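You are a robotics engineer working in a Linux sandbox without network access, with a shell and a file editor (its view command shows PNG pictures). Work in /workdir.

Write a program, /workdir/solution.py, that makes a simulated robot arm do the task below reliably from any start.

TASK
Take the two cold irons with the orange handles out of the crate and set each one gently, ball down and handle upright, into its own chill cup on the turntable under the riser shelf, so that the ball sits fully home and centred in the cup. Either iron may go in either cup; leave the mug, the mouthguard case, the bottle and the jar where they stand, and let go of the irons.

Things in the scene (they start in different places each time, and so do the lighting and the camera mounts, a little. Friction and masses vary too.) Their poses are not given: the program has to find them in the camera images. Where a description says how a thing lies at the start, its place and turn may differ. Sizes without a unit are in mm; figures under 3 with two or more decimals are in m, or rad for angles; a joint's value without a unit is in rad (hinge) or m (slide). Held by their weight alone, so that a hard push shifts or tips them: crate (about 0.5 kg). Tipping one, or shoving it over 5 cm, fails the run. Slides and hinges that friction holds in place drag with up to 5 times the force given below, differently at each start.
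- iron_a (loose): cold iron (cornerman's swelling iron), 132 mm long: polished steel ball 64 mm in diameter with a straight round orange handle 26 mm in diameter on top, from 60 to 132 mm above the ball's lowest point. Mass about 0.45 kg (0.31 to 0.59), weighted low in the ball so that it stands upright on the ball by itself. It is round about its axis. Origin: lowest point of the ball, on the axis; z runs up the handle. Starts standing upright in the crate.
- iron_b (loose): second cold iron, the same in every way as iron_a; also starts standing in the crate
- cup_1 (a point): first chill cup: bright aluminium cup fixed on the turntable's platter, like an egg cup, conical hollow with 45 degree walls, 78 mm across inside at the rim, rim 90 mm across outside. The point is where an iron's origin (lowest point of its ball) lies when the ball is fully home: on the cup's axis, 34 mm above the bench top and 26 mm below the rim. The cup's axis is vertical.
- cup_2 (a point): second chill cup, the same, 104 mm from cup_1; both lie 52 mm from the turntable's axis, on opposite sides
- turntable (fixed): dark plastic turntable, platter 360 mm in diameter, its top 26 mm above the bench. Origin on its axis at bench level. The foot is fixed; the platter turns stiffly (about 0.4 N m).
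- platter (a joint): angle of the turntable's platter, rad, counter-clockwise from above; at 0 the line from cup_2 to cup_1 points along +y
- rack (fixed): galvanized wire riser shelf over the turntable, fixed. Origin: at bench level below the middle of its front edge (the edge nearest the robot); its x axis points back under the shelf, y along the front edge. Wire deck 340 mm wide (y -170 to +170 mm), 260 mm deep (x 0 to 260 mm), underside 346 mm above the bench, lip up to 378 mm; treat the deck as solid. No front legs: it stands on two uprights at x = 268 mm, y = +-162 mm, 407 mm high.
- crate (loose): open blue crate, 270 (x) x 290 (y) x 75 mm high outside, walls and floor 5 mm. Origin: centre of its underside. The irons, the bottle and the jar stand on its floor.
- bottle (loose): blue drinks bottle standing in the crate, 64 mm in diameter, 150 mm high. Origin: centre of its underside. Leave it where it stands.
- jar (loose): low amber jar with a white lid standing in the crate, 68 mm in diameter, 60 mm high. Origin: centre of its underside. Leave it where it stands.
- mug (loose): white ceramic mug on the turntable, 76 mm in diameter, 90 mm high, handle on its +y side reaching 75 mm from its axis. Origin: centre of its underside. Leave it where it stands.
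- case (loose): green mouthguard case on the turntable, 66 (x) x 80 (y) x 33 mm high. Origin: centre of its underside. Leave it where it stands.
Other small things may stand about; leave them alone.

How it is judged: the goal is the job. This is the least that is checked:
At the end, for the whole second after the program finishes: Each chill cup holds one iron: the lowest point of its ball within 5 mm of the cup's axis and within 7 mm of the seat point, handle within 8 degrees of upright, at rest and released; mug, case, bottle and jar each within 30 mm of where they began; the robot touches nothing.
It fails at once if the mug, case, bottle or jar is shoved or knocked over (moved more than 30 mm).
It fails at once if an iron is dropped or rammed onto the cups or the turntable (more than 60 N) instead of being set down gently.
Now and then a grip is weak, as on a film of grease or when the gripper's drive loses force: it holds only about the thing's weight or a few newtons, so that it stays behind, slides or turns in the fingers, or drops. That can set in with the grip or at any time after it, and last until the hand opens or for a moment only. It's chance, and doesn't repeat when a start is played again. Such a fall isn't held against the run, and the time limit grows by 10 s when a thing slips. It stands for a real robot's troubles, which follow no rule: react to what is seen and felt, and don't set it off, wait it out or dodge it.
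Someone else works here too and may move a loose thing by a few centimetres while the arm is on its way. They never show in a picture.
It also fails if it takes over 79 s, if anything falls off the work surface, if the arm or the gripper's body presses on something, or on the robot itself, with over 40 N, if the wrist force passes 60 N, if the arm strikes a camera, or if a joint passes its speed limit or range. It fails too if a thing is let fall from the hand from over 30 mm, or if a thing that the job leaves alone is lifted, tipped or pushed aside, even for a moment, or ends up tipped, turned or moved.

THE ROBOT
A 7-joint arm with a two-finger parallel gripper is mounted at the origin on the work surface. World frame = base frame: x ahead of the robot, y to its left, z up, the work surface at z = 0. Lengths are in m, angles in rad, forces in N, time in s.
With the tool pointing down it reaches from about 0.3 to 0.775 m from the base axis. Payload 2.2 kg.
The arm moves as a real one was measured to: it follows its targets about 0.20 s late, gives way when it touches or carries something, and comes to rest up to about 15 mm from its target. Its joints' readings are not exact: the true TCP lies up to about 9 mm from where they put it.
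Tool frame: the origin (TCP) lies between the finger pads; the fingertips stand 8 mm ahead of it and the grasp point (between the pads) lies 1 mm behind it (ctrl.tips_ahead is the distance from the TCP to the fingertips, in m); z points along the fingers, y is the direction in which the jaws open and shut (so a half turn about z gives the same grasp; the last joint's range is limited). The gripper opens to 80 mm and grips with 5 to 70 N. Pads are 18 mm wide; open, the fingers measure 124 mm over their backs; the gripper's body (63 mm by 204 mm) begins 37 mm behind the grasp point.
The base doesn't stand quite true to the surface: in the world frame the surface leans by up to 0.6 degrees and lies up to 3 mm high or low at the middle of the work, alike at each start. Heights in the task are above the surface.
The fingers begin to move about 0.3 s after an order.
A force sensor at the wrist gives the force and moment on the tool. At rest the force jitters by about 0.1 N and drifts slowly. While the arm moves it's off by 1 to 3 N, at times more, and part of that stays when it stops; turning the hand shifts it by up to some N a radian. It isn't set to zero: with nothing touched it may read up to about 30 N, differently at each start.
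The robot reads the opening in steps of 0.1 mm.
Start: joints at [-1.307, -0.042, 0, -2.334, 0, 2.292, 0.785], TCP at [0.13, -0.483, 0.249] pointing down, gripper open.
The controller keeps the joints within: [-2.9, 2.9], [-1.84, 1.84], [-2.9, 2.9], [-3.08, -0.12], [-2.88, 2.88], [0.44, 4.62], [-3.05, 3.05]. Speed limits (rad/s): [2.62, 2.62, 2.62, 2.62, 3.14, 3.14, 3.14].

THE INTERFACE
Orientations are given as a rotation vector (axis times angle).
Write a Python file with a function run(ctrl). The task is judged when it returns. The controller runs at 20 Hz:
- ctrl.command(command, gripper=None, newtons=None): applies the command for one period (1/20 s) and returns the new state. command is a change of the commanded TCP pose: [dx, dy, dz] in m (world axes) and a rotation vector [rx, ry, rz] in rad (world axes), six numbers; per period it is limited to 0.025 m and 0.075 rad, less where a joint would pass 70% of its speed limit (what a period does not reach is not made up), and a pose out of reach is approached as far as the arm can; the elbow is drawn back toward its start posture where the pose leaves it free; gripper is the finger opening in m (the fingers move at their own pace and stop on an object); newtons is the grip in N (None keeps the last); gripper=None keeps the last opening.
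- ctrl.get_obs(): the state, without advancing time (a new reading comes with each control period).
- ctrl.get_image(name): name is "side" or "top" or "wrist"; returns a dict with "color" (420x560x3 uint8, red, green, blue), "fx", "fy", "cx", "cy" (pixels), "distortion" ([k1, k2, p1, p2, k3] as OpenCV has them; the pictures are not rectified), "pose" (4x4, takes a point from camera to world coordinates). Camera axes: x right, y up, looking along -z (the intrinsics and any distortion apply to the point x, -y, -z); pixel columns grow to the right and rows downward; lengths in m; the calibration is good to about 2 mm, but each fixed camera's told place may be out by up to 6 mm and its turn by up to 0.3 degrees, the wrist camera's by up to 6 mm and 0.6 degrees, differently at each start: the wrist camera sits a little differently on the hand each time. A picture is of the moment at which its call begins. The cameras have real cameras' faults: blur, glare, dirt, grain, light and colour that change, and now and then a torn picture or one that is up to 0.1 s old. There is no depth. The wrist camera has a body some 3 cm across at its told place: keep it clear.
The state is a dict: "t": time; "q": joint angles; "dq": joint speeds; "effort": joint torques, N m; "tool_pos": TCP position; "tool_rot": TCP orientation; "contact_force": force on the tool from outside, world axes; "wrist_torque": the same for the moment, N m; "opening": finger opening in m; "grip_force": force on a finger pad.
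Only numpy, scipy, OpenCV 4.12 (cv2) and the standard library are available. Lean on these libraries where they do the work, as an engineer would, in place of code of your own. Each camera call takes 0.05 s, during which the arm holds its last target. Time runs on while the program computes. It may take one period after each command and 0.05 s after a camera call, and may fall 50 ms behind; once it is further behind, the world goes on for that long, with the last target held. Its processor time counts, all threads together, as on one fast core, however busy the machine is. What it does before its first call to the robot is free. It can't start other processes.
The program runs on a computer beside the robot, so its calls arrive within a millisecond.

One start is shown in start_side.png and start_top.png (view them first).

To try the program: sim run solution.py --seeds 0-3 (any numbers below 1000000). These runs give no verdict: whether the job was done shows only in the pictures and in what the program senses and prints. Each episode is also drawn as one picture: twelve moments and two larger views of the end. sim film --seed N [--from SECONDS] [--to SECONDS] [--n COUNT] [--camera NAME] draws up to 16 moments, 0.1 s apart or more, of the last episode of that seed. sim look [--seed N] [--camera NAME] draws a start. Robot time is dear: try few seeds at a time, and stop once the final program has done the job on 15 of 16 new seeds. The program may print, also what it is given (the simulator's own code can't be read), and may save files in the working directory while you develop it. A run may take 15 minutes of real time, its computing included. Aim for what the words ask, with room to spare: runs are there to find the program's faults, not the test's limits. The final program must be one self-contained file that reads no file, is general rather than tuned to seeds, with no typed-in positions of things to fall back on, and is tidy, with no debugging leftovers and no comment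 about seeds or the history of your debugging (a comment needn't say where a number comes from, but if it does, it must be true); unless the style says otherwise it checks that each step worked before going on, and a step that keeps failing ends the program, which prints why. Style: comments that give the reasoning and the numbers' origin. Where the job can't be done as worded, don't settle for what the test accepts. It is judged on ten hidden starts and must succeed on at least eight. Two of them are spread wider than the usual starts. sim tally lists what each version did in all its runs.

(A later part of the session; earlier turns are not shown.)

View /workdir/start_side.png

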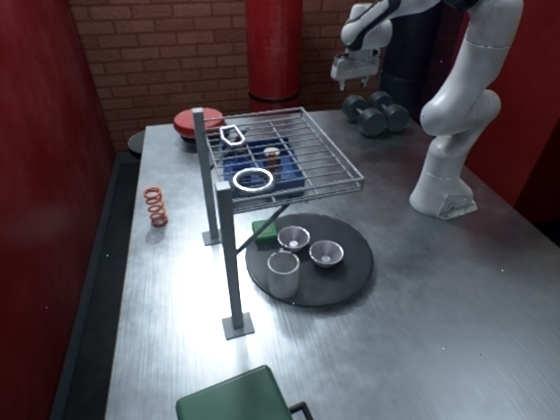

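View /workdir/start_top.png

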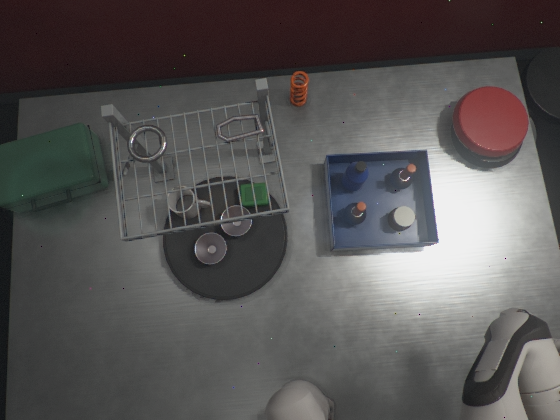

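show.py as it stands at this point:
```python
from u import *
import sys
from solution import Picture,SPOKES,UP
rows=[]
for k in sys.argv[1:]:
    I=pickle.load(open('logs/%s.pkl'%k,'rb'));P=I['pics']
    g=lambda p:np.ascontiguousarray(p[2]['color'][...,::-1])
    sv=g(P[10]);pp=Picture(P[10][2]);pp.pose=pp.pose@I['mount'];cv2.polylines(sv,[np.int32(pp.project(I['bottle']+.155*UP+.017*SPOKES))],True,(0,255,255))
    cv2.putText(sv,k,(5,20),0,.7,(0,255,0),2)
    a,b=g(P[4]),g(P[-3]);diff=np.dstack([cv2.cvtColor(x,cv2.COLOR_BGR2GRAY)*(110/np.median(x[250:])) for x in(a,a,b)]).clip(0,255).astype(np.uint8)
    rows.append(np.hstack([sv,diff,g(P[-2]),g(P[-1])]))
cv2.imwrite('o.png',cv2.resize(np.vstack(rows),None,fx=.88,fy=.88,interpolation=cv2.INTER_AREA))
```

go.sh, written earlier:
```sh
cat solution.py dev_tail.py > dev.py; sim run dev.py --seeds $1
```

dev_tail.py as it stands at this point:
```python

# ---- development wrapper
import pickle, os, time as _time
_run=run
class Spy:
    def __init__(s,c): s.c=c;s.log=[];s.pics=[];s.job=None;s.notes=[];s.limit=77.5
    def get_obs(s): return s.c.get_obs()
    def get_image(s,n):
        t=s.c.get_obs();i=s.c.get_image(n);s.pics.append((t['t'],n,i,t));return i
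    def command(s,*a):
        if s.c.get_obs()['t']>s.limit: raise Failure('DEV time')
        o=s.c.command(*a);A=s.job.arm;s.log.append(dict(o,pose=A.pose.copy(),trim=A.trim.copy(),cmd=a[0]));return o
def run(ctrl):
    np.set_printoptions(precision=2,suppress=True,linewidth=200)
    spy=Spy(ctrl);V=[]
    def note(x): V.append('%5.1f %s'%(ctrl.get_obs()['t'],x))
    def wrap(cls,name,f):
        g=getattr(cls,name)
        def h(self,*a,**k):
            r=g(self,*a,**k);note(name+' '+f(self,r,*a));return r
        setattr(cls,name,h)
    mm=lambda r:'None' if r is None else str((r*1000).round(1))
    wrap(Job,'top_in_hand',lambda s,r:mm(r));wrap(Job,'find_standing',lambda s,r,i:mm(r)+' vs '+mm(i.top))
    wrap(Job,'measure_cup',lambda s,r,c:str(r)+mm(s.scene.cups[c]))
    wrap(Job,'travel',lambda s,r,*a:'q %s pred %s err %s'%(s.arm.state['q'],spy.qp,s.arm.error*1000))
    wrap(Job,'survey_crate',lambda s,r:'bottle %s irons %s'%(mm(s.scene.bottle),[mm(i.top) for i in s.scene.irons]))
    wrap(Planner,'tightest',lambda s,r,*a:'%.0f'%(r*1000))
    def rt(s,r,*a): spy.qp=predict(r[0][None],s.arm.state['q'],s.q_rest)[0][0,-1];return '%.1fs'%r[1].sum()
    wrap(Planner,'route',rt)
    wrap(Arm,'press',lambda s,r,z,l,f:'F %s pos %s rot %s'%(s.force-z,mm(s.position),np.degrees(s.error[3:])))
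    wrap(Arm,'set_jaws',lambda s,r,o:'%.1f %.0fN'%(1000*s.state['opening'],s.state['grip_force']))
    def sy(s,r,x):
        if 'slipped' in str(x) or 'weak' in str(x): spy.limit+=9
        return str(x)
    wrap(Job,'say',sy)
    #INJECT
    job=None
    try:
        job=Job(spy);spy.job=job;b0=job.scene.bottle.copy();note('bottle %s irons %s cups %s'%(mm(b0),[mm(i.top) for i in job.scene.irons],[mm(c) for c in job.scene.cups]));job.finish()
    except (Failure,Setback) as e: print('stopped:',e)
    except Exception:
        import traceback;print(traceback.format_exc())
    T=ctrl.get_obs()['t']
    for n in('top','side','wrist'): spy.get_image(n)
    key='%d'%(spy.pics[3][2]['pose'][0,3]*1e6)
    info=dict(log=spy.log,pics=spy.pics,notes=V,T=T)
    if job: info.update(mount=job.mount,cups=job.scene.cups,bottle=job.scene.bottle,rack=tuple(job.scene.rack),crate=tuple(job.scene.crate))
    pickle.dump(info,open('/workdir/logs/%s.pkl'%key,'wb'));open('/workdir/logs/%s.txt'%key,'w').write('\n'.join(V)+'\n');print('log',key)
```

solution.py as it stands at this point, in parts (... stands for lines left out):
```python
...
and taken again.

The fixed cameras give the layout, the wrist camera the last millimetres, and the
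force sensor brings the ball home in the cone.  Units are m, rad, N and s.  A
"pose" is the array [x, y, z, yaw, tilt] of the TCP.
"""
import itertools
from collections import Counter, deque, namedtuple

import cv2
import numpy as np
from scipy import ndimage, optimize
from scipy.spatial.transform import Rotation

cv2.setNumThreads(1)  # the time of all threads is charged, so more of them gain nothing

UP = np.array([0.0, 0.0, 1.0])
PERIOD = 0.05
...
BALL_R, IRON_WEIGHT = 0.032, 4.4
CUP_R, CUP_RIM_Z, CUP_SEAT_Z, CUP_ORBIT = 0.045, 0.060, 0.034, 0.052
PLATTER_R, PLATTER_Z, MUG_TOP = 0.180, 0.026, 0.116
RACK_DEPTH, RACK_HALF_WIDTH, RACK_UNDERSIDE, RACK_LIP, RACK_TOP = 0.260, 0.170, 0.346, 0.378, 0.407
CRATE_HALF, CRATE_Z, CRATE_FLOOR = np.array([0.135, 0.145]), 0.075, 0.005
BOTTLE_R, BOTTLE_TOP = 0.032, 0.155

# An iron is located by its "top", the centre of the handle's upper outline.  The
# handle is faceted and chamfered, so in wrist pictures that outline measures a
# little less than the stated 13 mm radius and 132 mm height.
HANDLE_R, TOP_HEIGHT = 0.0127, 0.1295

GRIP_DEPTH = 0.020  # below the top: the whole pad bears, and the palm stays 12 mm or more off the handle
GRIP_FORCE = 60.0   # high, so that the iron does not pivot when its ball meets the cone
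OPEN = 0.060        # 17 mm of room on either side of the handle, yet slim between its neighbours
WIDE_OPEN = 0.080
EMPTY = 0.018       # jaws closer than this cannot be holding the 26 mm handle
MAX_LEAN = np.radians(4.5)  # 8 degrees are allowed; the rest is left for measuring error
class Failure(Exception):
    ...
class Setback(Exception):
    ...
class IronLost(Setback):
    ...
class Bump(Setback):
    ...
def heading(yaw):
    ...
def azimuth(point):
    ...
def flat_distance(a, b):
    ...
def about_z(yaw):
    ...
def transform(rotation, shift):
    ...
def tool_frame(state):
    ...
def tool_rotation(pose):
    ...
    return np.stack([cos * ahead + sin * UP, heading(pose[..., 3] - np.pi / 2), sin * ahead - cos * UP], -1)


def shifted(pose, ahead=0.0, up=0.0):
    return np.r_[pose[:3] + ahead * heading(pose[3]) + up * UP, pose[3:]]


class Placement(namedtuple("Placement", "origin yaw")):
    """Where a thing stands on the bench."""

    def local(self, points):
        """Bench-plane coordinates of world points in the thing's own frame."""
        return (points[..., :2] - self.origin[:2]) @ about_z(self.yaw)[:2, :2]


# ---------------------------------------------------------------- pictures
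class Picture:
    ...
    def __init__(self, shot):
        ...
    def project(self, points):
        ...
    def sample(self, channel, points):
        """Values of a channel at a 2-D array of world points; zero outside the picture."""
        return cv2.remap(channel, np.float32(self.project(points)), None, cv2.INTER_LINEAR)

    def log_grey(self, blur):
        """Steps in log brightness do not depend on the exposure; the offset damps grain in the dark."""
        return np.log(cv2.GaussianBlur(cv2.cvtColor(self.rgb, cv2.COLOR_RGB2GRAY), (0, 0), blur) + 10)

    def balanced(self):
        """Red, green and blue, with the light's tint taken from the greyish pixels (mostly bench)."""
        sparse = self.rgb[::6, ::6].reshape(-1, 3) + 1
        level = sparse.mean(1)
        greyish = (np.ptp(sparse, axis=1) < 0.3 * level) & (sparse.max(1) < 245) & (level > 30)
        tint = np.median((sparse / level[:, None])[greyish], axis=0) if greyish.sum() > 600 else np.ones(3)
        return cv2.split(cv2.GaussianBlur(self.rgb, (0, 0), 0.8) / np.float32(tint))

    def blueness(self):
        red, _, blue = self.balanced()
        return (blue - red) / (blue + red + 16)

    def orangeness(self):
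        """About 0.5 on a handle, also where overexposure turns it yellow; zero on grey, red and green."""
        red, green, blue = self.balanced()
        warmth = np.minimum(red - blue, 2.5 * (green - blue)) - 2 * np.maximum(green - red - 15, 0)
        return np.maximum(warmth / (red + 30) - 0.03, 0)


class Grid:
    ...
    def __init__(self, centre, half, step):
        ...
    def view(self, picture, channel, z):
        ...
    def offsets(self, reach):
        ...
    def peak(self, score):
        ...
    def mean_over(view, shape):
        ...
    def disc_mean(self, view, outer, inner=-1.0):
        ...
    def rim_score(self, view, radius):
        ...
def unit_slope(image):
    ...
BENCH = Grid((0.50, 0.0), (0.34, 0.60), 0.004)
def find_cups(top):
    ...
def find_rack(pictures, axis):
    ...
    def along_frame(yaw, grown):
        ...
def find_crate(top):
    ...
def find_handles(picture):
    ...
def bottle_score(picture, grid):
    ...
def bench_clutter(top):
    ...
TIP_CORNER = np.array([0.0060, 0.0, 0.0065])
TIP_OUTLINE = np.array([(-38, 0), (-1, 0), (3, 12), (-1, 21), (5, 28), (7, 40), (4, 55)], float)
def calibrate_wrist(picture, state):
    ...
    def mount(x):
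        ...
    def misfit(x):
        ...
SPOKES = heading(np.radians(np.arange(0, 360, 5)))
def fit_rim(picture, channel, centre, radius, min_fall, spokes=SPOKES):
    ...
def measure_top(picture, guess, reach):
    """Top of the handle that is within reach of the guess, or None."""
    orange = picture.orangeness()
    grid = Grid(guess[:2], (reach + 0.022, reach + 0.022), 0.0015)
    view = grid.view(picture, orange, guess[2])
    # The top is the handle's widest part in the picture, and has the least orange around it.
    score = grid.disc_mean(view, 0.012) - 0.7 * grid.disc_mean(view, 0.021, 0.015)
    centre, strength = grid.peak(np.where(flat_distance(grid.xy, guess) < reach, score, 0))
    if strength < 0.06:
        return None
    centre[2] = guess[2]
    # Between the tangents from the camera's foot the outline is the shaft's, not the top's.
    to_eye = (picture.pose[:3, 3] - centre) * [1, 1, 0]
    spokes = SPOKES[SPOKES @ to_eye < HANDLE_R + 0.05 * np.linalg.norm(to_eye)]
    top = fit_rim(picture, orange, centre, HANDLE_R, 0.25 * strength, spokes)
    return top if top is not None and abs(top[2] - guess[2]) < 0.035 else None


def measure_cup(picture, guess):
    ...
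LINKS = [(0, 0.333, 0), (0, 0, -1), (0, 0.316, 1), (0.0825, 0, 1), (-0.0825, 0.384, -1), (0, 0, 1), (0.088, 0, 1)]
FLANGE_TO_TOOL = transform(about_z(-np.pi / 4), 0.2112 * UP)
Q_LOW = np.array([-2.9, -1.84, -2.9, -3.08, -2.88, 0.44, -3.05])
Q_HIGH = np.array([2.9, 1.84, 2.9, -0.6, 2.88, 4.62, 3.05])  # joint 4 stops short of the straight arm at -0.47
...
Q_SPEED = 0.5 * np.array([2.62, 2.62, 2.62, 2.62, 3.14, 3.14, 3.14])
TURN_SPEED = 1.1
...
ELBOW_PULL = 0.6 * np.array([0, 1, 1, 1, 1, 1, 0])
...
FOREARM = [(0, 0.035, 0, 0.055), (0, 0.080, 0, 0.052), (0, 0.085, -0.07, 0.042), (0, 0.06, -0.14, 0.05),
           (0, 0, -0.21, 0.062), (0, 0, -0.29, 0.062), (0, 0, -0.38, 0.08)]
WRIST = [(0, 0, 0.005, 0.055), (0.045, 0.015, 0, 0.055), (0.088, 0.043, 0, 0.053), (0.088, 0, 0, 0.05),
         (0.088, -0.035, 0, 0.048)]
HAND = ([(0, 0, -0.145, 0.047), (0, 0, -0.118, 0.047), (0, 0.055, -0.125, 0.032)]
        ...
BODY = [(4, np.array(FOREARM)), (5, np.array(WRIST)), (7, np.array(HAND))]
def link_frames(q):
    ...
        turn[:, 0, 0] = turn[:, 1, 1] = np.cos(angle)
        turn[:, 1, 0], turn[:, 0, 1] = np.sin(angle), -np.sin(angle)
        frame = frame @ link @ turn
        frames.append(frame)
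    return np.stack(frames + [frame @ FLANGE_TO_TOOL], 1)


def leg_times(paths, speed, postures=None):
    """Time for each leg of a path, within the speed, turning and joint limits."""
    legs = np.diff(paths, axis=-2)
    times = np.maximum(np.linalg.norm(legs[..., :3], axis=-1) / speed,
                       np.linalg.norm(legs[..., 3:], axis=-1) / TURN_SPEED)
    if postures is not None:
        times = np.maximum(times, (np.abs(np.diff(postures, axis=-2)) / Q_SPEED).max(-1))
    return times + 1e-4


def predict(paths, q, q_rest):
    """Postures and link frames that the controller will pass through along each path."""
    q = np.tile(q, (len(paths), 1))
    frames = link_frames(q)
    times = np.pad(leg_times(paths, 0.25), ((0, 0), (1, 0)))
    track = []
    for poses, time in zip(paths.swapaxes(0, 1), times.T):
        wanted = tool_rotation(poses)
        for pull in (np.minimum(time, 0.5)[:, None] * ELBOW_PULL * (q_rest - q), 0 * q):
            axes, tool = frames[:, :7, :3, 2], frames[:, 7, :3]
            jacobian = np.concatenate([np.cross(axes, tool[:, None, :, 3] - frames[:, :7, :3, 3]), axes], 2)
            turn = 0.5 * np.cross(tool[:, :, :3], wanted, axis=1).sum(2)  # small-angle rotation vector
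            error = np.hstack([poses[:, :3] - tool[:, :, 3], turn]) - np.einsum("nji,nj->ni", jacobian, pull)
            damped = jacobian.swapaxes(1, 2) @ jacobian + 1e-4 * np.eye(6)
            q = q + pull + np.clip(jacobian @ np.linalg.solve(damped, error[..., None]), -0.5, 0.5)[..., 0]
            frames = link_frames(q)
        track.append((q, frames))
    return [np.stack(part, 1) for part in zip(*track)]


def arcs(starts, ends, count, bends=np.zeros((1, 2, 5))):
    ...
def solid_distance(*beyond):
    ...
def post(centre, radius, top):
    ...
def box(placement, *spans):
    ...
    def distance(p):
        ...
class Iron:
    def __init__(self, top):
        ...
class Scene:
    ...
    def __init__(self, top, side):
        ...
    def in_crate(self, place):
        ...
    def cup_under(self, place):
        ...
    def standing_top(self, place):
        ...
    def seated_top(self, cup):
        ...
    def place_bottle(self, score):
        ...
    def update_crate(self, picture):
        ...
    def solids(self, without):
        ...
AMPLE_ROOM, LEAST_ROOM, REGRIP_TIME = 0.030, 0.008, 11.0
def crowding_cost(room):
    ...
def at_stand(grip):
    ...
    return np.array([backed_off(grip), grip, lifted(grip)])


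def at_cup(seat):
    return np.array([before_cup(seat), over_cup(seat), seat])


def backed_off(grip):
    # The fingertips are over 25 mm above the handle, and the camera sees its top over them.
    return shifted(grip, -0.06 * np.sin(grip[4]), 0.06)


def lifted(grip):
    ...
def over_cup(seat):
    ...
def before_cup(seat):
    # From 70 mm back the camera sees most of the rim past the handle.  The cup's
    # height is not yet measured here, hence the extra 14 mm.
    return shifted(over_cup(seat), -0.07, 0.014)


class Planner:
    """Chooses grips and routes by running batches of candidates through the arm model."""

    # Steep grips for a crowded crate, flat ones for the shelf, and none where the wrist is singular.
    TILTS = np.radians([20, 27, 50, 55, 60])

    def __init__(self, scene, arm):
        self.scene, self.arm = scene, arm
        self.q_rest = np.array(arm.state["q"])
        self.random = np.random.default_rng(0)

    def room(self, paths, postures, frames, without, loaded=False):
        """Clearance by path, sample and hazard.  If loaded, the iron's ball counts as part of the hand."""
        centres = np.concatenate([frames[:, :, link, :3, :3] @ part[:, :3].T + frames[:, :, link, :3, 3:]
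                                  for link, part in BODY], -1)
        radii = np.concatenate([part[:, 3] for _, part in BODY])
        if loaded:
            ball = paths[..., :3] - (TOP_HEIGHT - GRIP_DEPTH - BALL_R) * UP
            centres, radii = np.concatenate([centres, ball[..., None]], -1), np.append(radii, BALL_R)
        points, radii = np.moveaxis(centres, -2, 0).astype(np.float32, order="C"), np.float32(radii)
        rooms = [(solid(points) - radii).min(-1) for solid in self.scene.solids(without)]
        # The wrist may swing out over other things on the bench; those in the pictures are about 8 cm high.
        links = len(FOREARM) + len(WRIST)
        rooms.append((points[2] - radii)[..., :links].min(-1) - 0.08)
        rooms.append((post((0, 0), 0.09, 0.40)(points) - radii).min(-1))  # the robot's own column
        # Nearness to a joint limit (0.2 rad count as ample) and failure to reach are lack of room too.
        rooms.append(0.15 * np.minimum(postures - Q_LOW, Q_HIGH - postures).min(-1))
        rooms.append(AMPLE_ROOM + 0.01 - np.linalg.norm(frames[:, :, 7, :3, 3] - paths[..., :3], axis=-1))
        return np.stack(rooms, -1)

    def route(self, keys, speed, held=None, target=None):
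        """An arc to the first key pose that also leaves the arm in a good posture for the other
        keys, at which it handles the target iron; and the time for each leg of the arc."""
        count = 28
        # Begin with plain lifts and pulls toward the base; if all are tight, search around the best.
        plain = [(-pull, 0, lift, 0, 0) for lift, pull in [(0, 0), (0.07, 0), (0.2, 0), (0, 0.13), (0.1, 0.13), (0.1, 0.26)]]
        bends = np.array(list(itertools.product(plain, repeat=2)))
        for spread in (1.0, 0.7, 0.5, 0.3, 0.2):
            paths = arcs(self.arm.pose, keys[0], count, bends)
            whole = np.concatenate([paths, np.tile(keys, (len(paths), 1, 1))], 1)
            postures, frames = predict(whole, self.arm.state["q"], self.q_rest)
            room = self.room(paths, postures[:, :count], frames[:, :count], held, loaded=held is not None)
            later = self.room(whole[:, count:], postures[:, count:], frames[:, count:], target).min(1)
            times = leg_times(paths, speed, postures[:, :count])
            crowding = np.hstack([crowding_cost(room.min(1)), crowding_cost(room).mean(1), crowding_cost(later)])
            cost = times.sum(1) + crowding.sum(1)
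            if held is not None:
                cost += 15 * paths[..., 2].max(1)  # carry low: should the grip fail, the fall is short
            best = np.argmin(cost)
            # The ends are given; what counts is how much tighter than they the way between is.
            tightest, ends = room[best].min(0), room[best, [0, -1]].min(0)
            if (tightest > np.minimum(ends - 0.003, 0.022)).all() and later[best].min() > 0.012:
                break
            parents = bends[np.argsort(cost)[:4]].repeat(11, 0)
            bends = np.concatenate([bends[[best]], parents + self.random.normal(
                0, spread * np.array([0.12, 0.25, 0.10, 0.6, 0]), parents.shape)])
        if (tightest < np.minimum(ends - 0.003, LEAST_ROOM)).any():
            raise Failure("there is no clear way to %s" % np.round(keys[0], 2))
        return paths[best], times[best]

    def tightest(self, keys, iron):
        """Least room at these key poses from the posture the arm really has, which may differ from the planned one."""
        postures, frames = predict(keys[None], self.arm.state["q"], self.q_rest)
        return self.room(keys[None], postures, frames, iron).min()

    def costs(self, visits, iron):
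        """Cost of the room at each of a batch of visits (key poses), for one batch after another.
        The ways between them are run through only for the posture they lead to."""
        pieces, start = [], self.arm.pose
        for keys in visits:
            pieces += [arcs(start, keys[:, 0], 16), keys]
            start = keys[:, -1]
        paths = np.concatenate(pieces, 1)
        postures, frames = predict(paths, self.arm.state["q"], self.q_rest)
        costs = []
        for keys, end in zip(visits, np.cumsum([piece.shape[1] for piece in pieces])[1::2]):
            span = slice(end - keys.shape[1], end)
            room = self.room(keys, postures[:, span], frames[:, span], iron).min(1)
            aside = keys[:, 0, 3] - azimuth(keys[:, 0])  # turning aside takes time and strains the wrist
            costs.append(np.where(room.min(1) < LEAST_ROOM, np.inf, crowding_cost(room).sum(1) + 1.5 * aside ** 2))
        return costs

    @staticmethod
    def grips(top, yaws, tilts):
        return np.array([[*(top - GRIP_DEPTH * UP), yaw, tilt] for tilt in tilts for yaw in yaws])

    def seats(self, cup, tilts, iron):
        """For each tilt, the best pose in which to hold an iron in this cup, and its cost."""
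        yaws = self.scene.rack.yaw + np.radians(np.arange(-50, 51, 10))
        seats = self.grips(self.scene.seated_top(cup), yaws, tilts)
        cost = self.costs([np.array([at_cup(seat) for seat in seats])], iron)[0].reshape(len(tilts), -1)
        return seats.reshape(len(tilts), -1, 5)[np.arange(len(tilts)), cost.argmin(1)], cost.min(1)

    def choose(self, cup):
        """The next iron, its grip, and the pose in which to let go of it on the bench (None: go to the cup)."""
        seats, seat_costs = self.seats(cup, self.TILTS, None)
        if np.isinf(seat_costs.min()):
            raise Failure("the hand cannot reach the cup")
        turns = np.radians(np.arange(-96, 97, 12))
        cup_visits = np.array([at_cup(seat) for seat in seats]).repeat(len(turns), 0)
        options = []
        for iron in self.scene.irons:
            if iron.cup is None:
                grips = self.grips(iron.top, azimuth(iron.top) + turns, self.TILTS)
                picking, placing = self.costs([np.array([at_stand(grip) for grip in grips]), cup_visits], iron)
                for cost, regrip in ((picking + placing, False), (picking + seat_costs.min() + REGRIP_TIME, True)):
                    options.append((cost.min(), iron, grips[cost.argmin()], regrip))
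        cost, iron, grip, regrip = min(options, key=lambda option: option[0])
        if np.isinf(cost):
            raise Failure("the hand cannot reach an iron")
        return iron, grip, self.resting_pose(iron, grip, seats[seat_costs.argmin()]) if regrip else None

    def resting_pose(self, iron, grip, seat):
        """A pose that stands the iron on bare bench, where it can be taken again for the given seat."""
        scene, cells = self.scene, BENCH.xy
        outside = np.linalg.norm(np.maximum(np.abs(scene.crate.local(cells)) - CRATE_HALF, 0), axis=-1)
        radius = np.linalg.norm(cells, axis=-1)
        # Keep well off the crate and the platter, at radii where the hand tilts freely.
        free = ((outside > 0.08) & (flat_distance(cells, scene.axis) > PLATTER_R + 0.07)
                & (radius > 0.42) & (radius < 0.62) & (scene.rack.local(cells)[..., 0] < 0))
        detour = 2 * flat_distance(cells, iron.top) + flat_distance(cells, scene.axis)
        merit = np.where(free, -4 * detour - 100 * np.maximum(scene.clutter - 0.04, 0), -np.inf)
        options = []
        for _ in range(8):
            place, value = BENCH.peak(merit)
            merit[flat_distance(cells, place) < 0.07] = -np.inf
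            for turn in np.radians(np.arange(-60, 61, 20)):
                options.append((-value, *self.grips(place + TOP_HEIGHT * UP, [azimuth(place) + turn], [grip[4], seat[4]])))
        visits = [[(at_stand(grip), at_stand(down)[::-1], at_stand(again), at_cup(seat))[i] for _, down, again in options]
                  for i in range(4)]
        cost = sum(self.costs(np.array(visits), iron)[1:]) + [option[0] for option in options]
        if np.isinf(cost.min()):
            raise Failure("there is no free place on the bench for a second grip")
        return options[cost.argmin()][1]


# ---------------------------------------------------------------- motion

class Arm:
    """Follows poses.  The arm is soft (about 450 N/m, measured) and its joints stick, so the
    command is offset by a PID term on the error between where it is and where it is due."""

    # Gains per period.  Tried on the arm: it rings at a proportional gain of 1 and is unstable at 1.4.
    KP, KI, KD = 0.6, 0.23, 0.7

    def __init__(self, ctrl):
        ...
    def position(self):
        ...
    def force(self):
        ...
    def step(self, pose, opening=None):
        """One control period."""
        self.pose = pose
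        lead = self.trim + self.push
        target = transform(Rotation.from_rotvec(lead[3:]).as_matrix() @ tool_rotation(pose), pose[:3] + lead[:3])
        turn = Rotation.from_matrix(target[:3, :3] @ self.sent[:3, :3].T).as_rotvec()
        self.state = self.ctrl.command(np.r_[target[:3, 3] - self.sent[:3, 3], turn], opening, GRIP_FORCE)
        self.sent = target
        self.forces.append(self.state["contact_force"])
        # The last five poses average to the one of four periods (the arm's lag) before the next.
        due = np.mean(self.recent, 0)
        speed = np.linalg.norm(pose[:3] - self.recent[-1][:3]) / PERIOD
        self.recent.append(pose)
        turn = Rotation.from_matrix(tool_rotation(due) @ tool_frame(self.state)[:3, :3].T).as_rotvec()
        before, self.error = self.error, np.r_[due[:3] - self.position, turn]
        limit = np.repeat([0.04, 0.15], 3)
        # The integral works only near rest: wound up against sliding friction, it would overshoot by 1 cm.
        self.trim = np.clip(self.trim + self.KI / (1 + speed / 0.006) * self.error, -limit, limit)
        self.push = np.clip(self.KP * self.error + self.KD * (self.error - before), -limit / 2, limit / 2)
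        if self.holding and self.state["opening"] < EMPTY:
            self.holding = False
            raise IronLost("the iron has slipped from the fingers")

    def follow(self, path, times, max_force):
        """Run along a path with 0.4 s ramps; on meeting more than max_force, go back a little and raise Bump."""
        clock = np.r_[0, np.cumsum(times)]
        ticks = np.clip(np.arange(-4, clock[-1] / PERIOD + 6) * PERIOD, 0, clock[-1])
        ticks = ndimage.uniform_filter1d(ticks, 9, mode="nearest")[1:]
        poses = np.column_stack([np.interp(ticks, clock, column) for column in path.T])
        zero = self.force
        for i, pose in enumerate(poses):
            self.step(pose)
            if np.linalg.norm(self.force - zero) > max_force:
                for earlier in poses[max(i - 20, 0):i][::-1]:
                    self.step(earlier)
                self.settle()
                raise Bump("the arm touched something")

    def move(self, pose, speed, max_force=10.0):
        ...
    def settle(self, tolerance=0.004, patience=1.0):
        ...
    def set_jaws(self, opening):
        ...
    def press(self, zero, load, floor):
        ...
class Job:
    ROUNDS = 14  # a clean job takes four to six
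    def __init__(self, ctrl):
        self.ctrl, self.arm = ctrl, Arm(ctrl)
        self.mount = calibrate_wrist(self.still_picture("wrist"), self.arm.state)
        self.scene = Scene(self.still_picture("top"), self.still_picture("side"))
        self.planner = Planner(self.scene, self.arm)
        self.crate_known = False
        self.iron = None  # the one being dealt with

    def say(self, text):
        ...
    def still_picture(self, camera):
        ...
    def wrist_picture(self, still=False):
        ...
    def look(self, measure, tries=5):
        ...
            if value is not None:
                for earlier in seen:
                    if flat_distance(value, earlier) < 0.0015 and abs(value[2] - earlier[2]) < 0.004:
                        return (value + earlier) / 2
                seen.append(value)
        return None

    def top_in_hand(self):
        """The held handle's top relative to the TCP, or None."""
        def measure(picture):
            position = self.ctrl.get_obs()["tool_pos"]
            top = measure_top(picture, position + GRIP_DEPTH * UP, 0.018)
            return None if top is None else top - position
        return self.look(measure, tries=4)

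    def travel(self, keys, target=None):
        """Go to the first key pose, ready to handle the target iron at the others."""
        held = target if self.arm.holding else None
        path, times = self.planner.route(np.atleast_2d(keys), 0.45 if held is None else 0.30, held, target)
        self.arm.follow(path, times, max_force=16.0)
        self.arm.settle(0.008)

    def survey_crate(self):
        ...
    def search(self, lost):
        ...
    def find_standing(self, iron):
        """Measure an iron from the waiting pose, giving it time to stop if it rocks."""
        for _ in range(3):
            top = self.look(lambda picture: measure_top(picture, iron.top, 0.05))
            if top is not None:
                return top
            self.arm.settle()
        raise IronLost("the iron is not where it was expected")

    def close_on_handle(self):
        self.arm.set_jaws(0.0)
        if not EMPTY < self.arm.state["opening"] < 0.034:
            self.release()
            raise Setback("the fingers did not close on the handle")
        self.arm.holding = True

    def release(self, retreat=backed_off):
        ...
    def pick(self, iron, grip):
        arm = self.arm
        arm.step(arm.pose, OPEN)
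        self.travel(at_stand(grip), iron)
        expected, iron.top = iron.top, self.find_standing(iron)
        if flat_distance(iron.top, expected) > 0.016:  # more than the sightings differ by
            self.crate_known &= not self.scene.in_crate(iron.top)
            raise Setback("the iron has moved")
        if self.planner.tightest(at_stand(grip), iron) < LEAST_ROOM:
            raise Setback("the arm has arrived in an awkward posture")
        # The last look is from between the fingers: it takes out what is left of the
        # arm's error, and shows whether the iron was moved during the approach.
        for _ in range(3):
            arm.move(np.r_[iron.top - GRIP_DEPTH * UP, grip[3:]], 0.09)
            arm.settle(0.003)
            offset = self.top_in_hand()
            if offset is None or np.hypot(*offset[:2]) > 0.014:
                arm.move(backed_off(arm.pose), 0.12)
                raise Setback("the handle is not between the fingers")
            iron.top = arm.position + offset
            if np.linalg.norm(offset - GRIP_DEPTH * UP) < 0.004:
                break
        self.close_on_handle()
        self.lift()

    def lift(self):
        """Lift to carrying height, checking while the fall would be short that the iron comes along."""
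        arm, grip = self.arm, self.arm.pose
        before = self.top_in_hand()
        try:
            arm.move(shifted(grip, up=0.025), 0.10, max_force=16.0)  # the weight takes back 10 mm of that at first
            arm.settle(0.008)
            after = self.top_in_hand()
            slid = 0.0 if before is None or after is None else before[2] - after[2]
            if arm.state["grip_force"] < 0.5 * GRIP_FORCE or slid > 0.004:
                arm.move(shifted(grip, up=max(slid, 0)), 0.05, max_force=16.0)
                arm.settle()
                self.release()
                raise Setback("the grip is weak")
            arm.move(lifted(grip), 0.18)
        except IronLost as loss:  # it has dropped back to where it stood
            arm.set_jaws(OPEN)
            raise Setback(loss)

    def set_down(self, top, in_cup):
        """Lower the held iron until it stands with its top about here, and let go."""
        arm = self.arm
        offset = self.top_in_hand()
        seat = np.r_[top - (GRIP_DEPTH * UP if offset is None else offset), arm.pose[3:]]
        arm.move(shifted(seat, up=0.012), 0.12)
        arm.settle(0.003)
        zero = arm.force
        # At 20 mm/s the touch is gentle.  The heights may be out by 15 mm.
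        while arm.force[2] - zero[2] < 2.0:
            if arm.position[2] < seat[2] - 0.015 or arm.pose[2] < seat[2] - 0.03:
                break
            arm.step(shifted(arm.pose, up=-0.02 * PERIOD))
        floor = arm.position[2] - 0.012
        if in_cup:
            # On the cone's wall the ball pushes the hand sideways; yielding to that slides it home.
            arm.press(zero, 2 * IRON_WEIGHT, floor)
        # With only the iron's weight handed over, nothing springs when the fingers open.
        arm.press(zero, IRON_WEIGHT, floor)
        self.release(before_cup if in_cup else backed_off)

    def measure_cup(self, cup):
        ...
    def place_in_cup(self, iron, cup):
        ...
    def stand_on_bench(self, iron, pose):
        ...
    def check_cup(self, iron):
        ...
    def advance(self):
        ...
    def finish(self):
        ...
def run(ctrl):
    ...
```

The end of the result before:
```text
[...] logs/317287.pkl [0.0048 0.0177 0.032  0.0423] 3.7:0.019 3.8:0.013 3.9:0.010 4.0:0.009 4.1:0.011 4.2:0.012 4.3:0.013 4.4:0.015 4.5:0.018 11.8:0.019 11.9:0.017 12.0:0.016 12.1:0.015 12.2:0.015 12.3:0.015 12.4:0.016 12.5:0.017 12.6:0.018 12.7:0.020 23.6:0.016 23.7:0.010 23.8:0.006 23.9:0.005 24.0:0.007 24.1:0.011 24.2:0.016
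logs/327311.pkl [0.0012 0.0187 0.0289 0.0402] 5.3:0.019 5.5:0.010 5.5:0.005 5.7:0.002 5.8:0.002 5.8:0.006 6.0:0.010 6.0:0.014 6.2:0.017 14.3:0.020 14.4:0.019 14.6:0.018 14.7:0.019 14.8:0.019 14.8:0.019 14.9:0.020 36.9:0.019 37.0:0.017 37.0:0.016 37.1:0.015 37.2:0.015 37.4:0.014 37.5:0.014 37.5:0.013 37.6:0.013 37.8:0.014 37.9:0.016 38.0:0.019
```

```bash
cd /workdir; python3 - <<'E'
s=open('solution.py').read()
def rep(a,b):
    global s
    assert s.count(a)==1,a
    s=s.replace(a,b)
a=s.index('def leg_times(');b=s.index('def predict(')
s=s[:a]+'''def jacobian_rows(frames):
    """The transposed Jacobian: for each joint, the twist it gives the TCP."""
    axes = frames[..., :7, :3, 2]
    return np.concatenate([np.cross(axes, frames[..., 7:, :3, 3] - frames[..., :7, :3, 3]), axes], -1)


def leg_times(paths, speed):
    """Time for each leg of a path at this speed, or at the turning speed."""
    legs = np.diff(paths, axis=-2)
    return 1e-4 + np.maximum(np.linalg.norm(legs[..., :3], axis=-1) / speed,
                             np.linalg.norm(legs[..., 3:], axis=-1) / TURN_SPEED)


def joint_leg_times(paths, speed, postures, frames):
    """Leg times that also respect the joints' speeds."""
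    rows = jacobian_rows(frames)
    manipulability = np.sqrt(np.abs(np.linalg.det(rows.swapaxes(-1, -2) @ rows)))
    # Near a singularity the real joints may move much faster than predicted: the controller
    # was seen to cut steps short at a manipulability under 0.005.  Slow down well before that.
    caution = np.clip(0.015 / (np.minimum(manipulability[:, 1:], manipulability[:, :-1]) + 1e-6), 1, 4)
    return np.maximum(caution * leg_times(paths, speed), (np.abs(np.diff(postures, axis=1)) / Q_SPEED).max(-1))


'''+s[b:]
rep('''            axes, tool = frames[:, :7, :3, 2], frames[:, 7, :3]
            jacobian = np.concatenate([np.cross(axes, tool[:, None, :, 3] - frames[:, :7, :3, 3]), axes], 2)
''','''            rows, tool = jacobian_rows(frames), frames[:, 7, :3]
''')
rep('"nji,nj->ni", jacobian, pull','"nji,nj->ni", rows, pull')
rep("damped = jacobian.swapaxes(1, 2) @ jacobian","damped = rows.swapaxes(1, 2) @ rows")
rep("np.clip(jacobian @ np","np.clip(rows @ np")
rep("times = leg_times(paths, speed, postures[:, :count])","times = joint_leg_times(paths, speed, postures[:, :count], frames[:, :count])")
rep("cost = times.sum(1) + crowding.sum(1)","cost = 2 * times.sum(1) + crowding.sum(1)  # twice, as slow legs are also the least predictable")
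rep('''        limit = np.repeat([0.04, 0.15], 3)
''','')
rep('''        self.trim = np.clip(self.trim + self.KI / (1 + speed / 0.006) * self.error, -limit, limit)
        self.push = np.clip(self.KP * self.error + self.KD * (self.error - before), -limit / 2, limit / 2)
''','''        # An error beyond the usual means that the controller cut a step short, and is made up at once.
        usual = np.clip(self.error, -self.USUAL_ERROR, self.USUAL_ERROR)
        self.trim = self.trim + self.KI * (usual / (1 + speed / 0.006) + self.error - usual)
        self.push = np.clip(self.KP * self.error + self.KD * (self.error - before), -self.USUAL_ERROR, self.USUAL_ERROR)
''')
rep('''    KP, KI, KD = 0.6, 0.23, 0.7
''','''    KP, KI, KD = 0.6, 0.23, 0.7
    USUAL_ERROR = np.repeat([0.017, 0.06], 3)  # what friction and inertia cause at full speed
''')
rep('''        poses = np.column_stack([np.interp(ticks, clock, column) for column in path.T])
        zero = self.force
        for i, pose in enumerate(poses):
            self.step(pose)
            if np.linalg.norm(self.force - zero) > max_force:
                for earlier in poses[max(i - 20, 0):i][::-1]:
                    self.step(earlier)
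                self.settle()
                raise Bump("the arm touched something")
''','''        zero, passed, progress = self.force, [], 0.0
        while progress < len(ticks):
            time = np.interp(progress, np.arange(len(ticks)), ticks)
            passed.append(np.array([np.interp(time, clock, column) for column in path.T]))
            self.step(passed[-1])
            if np.linalg.norm(self.force - zero) > max_force:
                for earlier in passed[:-21:-1]:
                    self.step(earlier)
                self.settle()
                raise Bump("the arm touched something")
            # Wait for an arm that has fallen behind, so that it does not cut a corner.
            progress += np.clip(2 - np.abs(self.error / self.USUAL_ERROR).max(), 0.3, 1)
''')
rep("0.45 if held is None else 0.30","0.40 if held is None else 0.30")
# handle edge
rep('''    top = fit_rim(picture, orange, centre, HANDLE_R, 0.25 * strength, spokes)''','''    # Red minus blue is linear in the mix of handle and background, so blur does not shift its edge.
    red, _, blue = picture.balanced
    top = fit_rim(picture, red - blue, centre, HANDLE_R, 10, spokes)''')
rep("    def balanced(self):","    @cached_property\n    def balanced(self):")
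s=s.replace(".balanced()",".balanced")
rep("namedtuple\n\nimport","namedtuple\nfrom functools import cached_property\n\nimport")
rep("HANDLE_R, TOP_HEIGHT = 0.0127","HANDLE_R, TOP_HEIGHT = 0.0126")
a=s.index('    def top_in_hand(');b=s.index('    def travel(')
s=s[:a]+'''    def top_by_hand(self, height):
        """The top of a handle that is about this far above the TCP, relative to the TCP; or None."""
        def measure(picture):
            position = self.ctrl.get_obs()["tool_pos"]
            top = measure_top(picture, position + height * UP, 0.018)
            return None if top is None else top - position
        return self.look(measure, tries=4)

    def top_in_hand(self):
        """The held handle's top relative to the TCP; the last known, if it cannot be seen."""
        offset = None if is_steep(self.arm.pose) else self.top_by_hand(GRIP_DEPTH)
        if offset is not None:
            self.offset = offset
        return self.offset

'''+s[b:]
rep('''def backed_off(grip):''','''def is_steep(grip):
    """With a steep grip, the top of the held handle lies below the wrist picture's edge."""
    return grip[4] < np.radians(40)


def backed_off(grip):''')
rep('''        for _ in range(3):
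            arm.move(np.r_[iron.top - GRIP_DEPTH * UP, grip[3:]], 0.09)
            arm.settle(0.003)
            offset = self.top_in_hand()
            if offset is None or np.hypot(*offset[:2]) > 0.014:
                arm.move(backed_off(arm.pose), 0.12)
                raise Setback("the handle is not between the fingers")
            iron.top = arm.position + offset
            if np.linalg.norm(offset - GRIP_DEPTH * UP) < 0.004:
                break
''','''        depth = 0.0 if is_steep(grip) else GRIP_DEPTH
        for _ in range(3):
            arm.move(np.r_[iron.top - depth * UP, grip[3:]], 0.10)
            arm.settle(0.003)
            offset = self.top_by_hand(depth)
            if offset is None or np.hypot(*offset[:2]) > 0.014:
                arm.move(backed_off(np.r_[iron.top - GRIP_DEPTH * UP, grip[3:]]), 0.12)
                raise Setback("the handle is not between the fingers")
            iron.top = arm.position + offset
            if np.linalg.norm(offset - depth * UP) < 0.0045:
                break
        if is_steep(grip):
            arm.move(np.r_[iron.top - GRIP_DEPTH * UP, grip[3:]], 0.06)
            arm.settle(0.003)
''')
rep('''        self.arm.holding = True
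''','''        self.arm.holding, self.offset = True, GRIP_DEPTH * UP
''')
rep('''        self.iron = None  # the one being dealt with
''','''        self.iron = None    # the one being dealt with
        self.offset = None  # of its top from the TCP, while it is held
''')
rep('''            after = self.top_in_hand()
            slid = 0.0 if before is None or after is None else before[2] - after[2]
''','''            slid = before[2] - self.top_in_hand()[2]
''')
rep('''        offset = self.top_in_hand()
        seat = np.r_[top - (GRIP_DEPTH * UP if offset is None else offset), arm.pose[3:]]''','''        seat = np.r_[top - self.top_in_hand(), arm.pose[3:]]''')
rep('''                offset = self.top_in_hand()
                hang = GRIP_DEPTH if offset is None else offset[2]
                seat[:3] = self.scene.seated_top(cup) - hang * UP''','''                seat[:3] = self.scene.seated_top(cup) - self.top_in_hand()''')
open('solution.py','w').write(s)
t=open('dev_tail.py').read().replace("wrap(Job,'top_in_hand',lambda s,r:mm(r))","wrap(Job,'top_by_hand',lambda s,r,h:mm(r))")
t=t.replace(";print('log',key)",";tr=np.abs([l['trim'] for l in spy.log]).max(0)*1000;print('log',key,'trim %.0f %.0f'%(tr[:3].max(),tr[3:].max()),'tight',[n.split()[-1] for n in V if 'tightest' in n])")
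open('dev_tail.py','w').write(t)
E
OMP_NUM_THREADS=1 python3 t8.py | grep ==; mkdir -p old; mv logs/* old; sh go.sh 0,6,7,8,9,11;  python3 show.py $(ls logs | grep pkl | cut -d. -f1)
```

View /workdir/o.png

```text
  == (-38, 'iron', 1)
  == (-38, 'iron', 2)
  == (-38, 'iron', 0)
  == (-38, 'iron', 0)
  == (-38, 'iron', 0)
  == (-38, 'iron', 0)
  == (-38, 'iron', 0)
  == (-38, 'iron', 0)
  == (-38, 'iron', 2)
  == ('FAIL', 'the hand cannot reach an iron', 0)
  == (-38, 'iron', 0)
  == (-38, 'iron', 1)
seed 0: ran (43.54 s, 0.34 s of it while the program computed)
  peaks (forces smoothed over 0.04 s; joint_speed as a share of its limit): {'wrist_N': 8.2, 'joint_speed': 0.65}
  printed:
      3.6 s  taking the iron at (0.496, -0.020), tilt 50 degrees, to cup 1
     21.6 s  iron in cup 1 leans 1.9 degrees
     21.6 s  taking the iron at (0.604, -0.140), tilt 20 degrees, to cup 2
     42.1 s  iron in cup 2 leans 0.9 degrees
     42.1 s  both irons are home
    log 301243 trim 18 35 tight ['29', '18', '26', '24']
seed 6: ran (26.48 s, 0.58 s of it while the program computed)
  peaks (forces smoothed over 0.04 s; joint_speed as a share of its limit): {'wrist_N': 2.63, 'joint_speed': 0.65}
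  printed:
      3.2 s  taking the iron at (0.484, -0.204), tilt 50 degrees, to cup 1
      6.4 s  the iron has moved
      9.3 s  taking the iron at (0.488, -0.204), tilt 55 degrees, to cup 1
     12.3 s  the iron has moved
     14.9 s  taking the iron at (0.488, -0.204), tilt 50 degrees, to cup 1
     18.8 s  the iron has moved
     22.2 s  taking the iron at (0.488, -0.204), tilt 50 degrees, to cup 1
     25.0 s  the iron has moved
    stopped: cannot get past this: the iron has moved
    log 296271 trim 14 51 tight []
seed 7: ran (45.09 s, 0.44 s of it while the program computed)
  peaks (forces smoothed over 0.04 s; joint_speed as a share of its limit): {'wrist_N': 7.08, 'joint_speed': 0.57}
  printed:
      4.4 s  taking the iron at (0.560, 0.232), tilt 50 degrees, to cup 1
     23.7 s  iron in cup 1 leans 1.0 degrees
     23.7 s  taking the iron at (0.660, 0.192), tilt 50 degrees, to cup 2
     43.6 s  iron in cup 2 leans 0.7 degrees
     43.6 s  both irons are home
    log 285474 trim 19 45 tight ['29', '28', '29', '31']
seed 8: ran (60.03 s, 0.43 s of it while the program computed)
  peaks (forces smoothed over 0.04 s; joint_speed as a share of its limit): {'wrist_N': 7.87, 'joint_speed': 0.65}
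  printed:
      3.5 s  taking the iron at (0.500, -0.176), tilt 50 degrees, to cup 1
     21.7 s  iron in cup 1 leans 1.1 degrees
     21.8 s  taking the iron at (0.616, -0.248), tilt 20 degrees, to the bench
     37.5 s  taking the iron at (0.340, -0.328), tilt 50 degrees, to cup 2
     58.6 s  iron in cup 2 leans 1.7 degrees
     58.6 s  both irons are home
    log 300558 trim 17 50 tight ['29', '33', '29', '36', '31']
seed 9: ran (46.92 s, 0.52 s of it while the program computed)
  peaks (forces smoothed over 0.04 s; joint_speed as a share of its limit): {'wrist_N': 8.32, 'joint_speed': 0.56}
  printed:
      4.3 s  taking the iron at (0.452, 0.228), tilt 50 degrees, to cup 1
     24.0 s  iron in cup 1 leans 1.4 degrees
     24.0 s  taking the iron at (0.548, 0.280), tilt 50 degrees, to cup 2
     45.5 s  iron in cup 2 leans 2.6 degrees
     45.5 s  both irons are home
    log 315342 trim 15 40 tight ['29', '28', '10', '27']
seed 11: ran (25.49 s, 0.39 s of it while the program computed)
  peaks (forces smoothed over 0.04 s; joint_speed as a share of its limit): {'wrist_N': 9.04, 'joint_speed': 0.61}
  printed:
      3.7 s  taking the iron at (0.660, -0.224), tilt 50 degrees, to cup 1
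     24.0 s  iron in cup 1 leans 0.5 degrees
    stopped: the hand cannot reach an iron
    log 311939 trim 15 43 tight ['29', '26']
seed 0 drawn, picture: /workdir/pics/film_28_0.png
seed 6 drawn, picture: /workdir/pics/film_28_6.png
seed 7 drawn, picture: /workdir/pics/film_28_7.png
seed 8 drawn, picture: /workdir/pics/film_28_8.png
seed 9 drawn, picture: /workdir/pics/film_28_9.png
seed 11 drawn, picture: /workdir/pics/film_28_11.png
6 run
```

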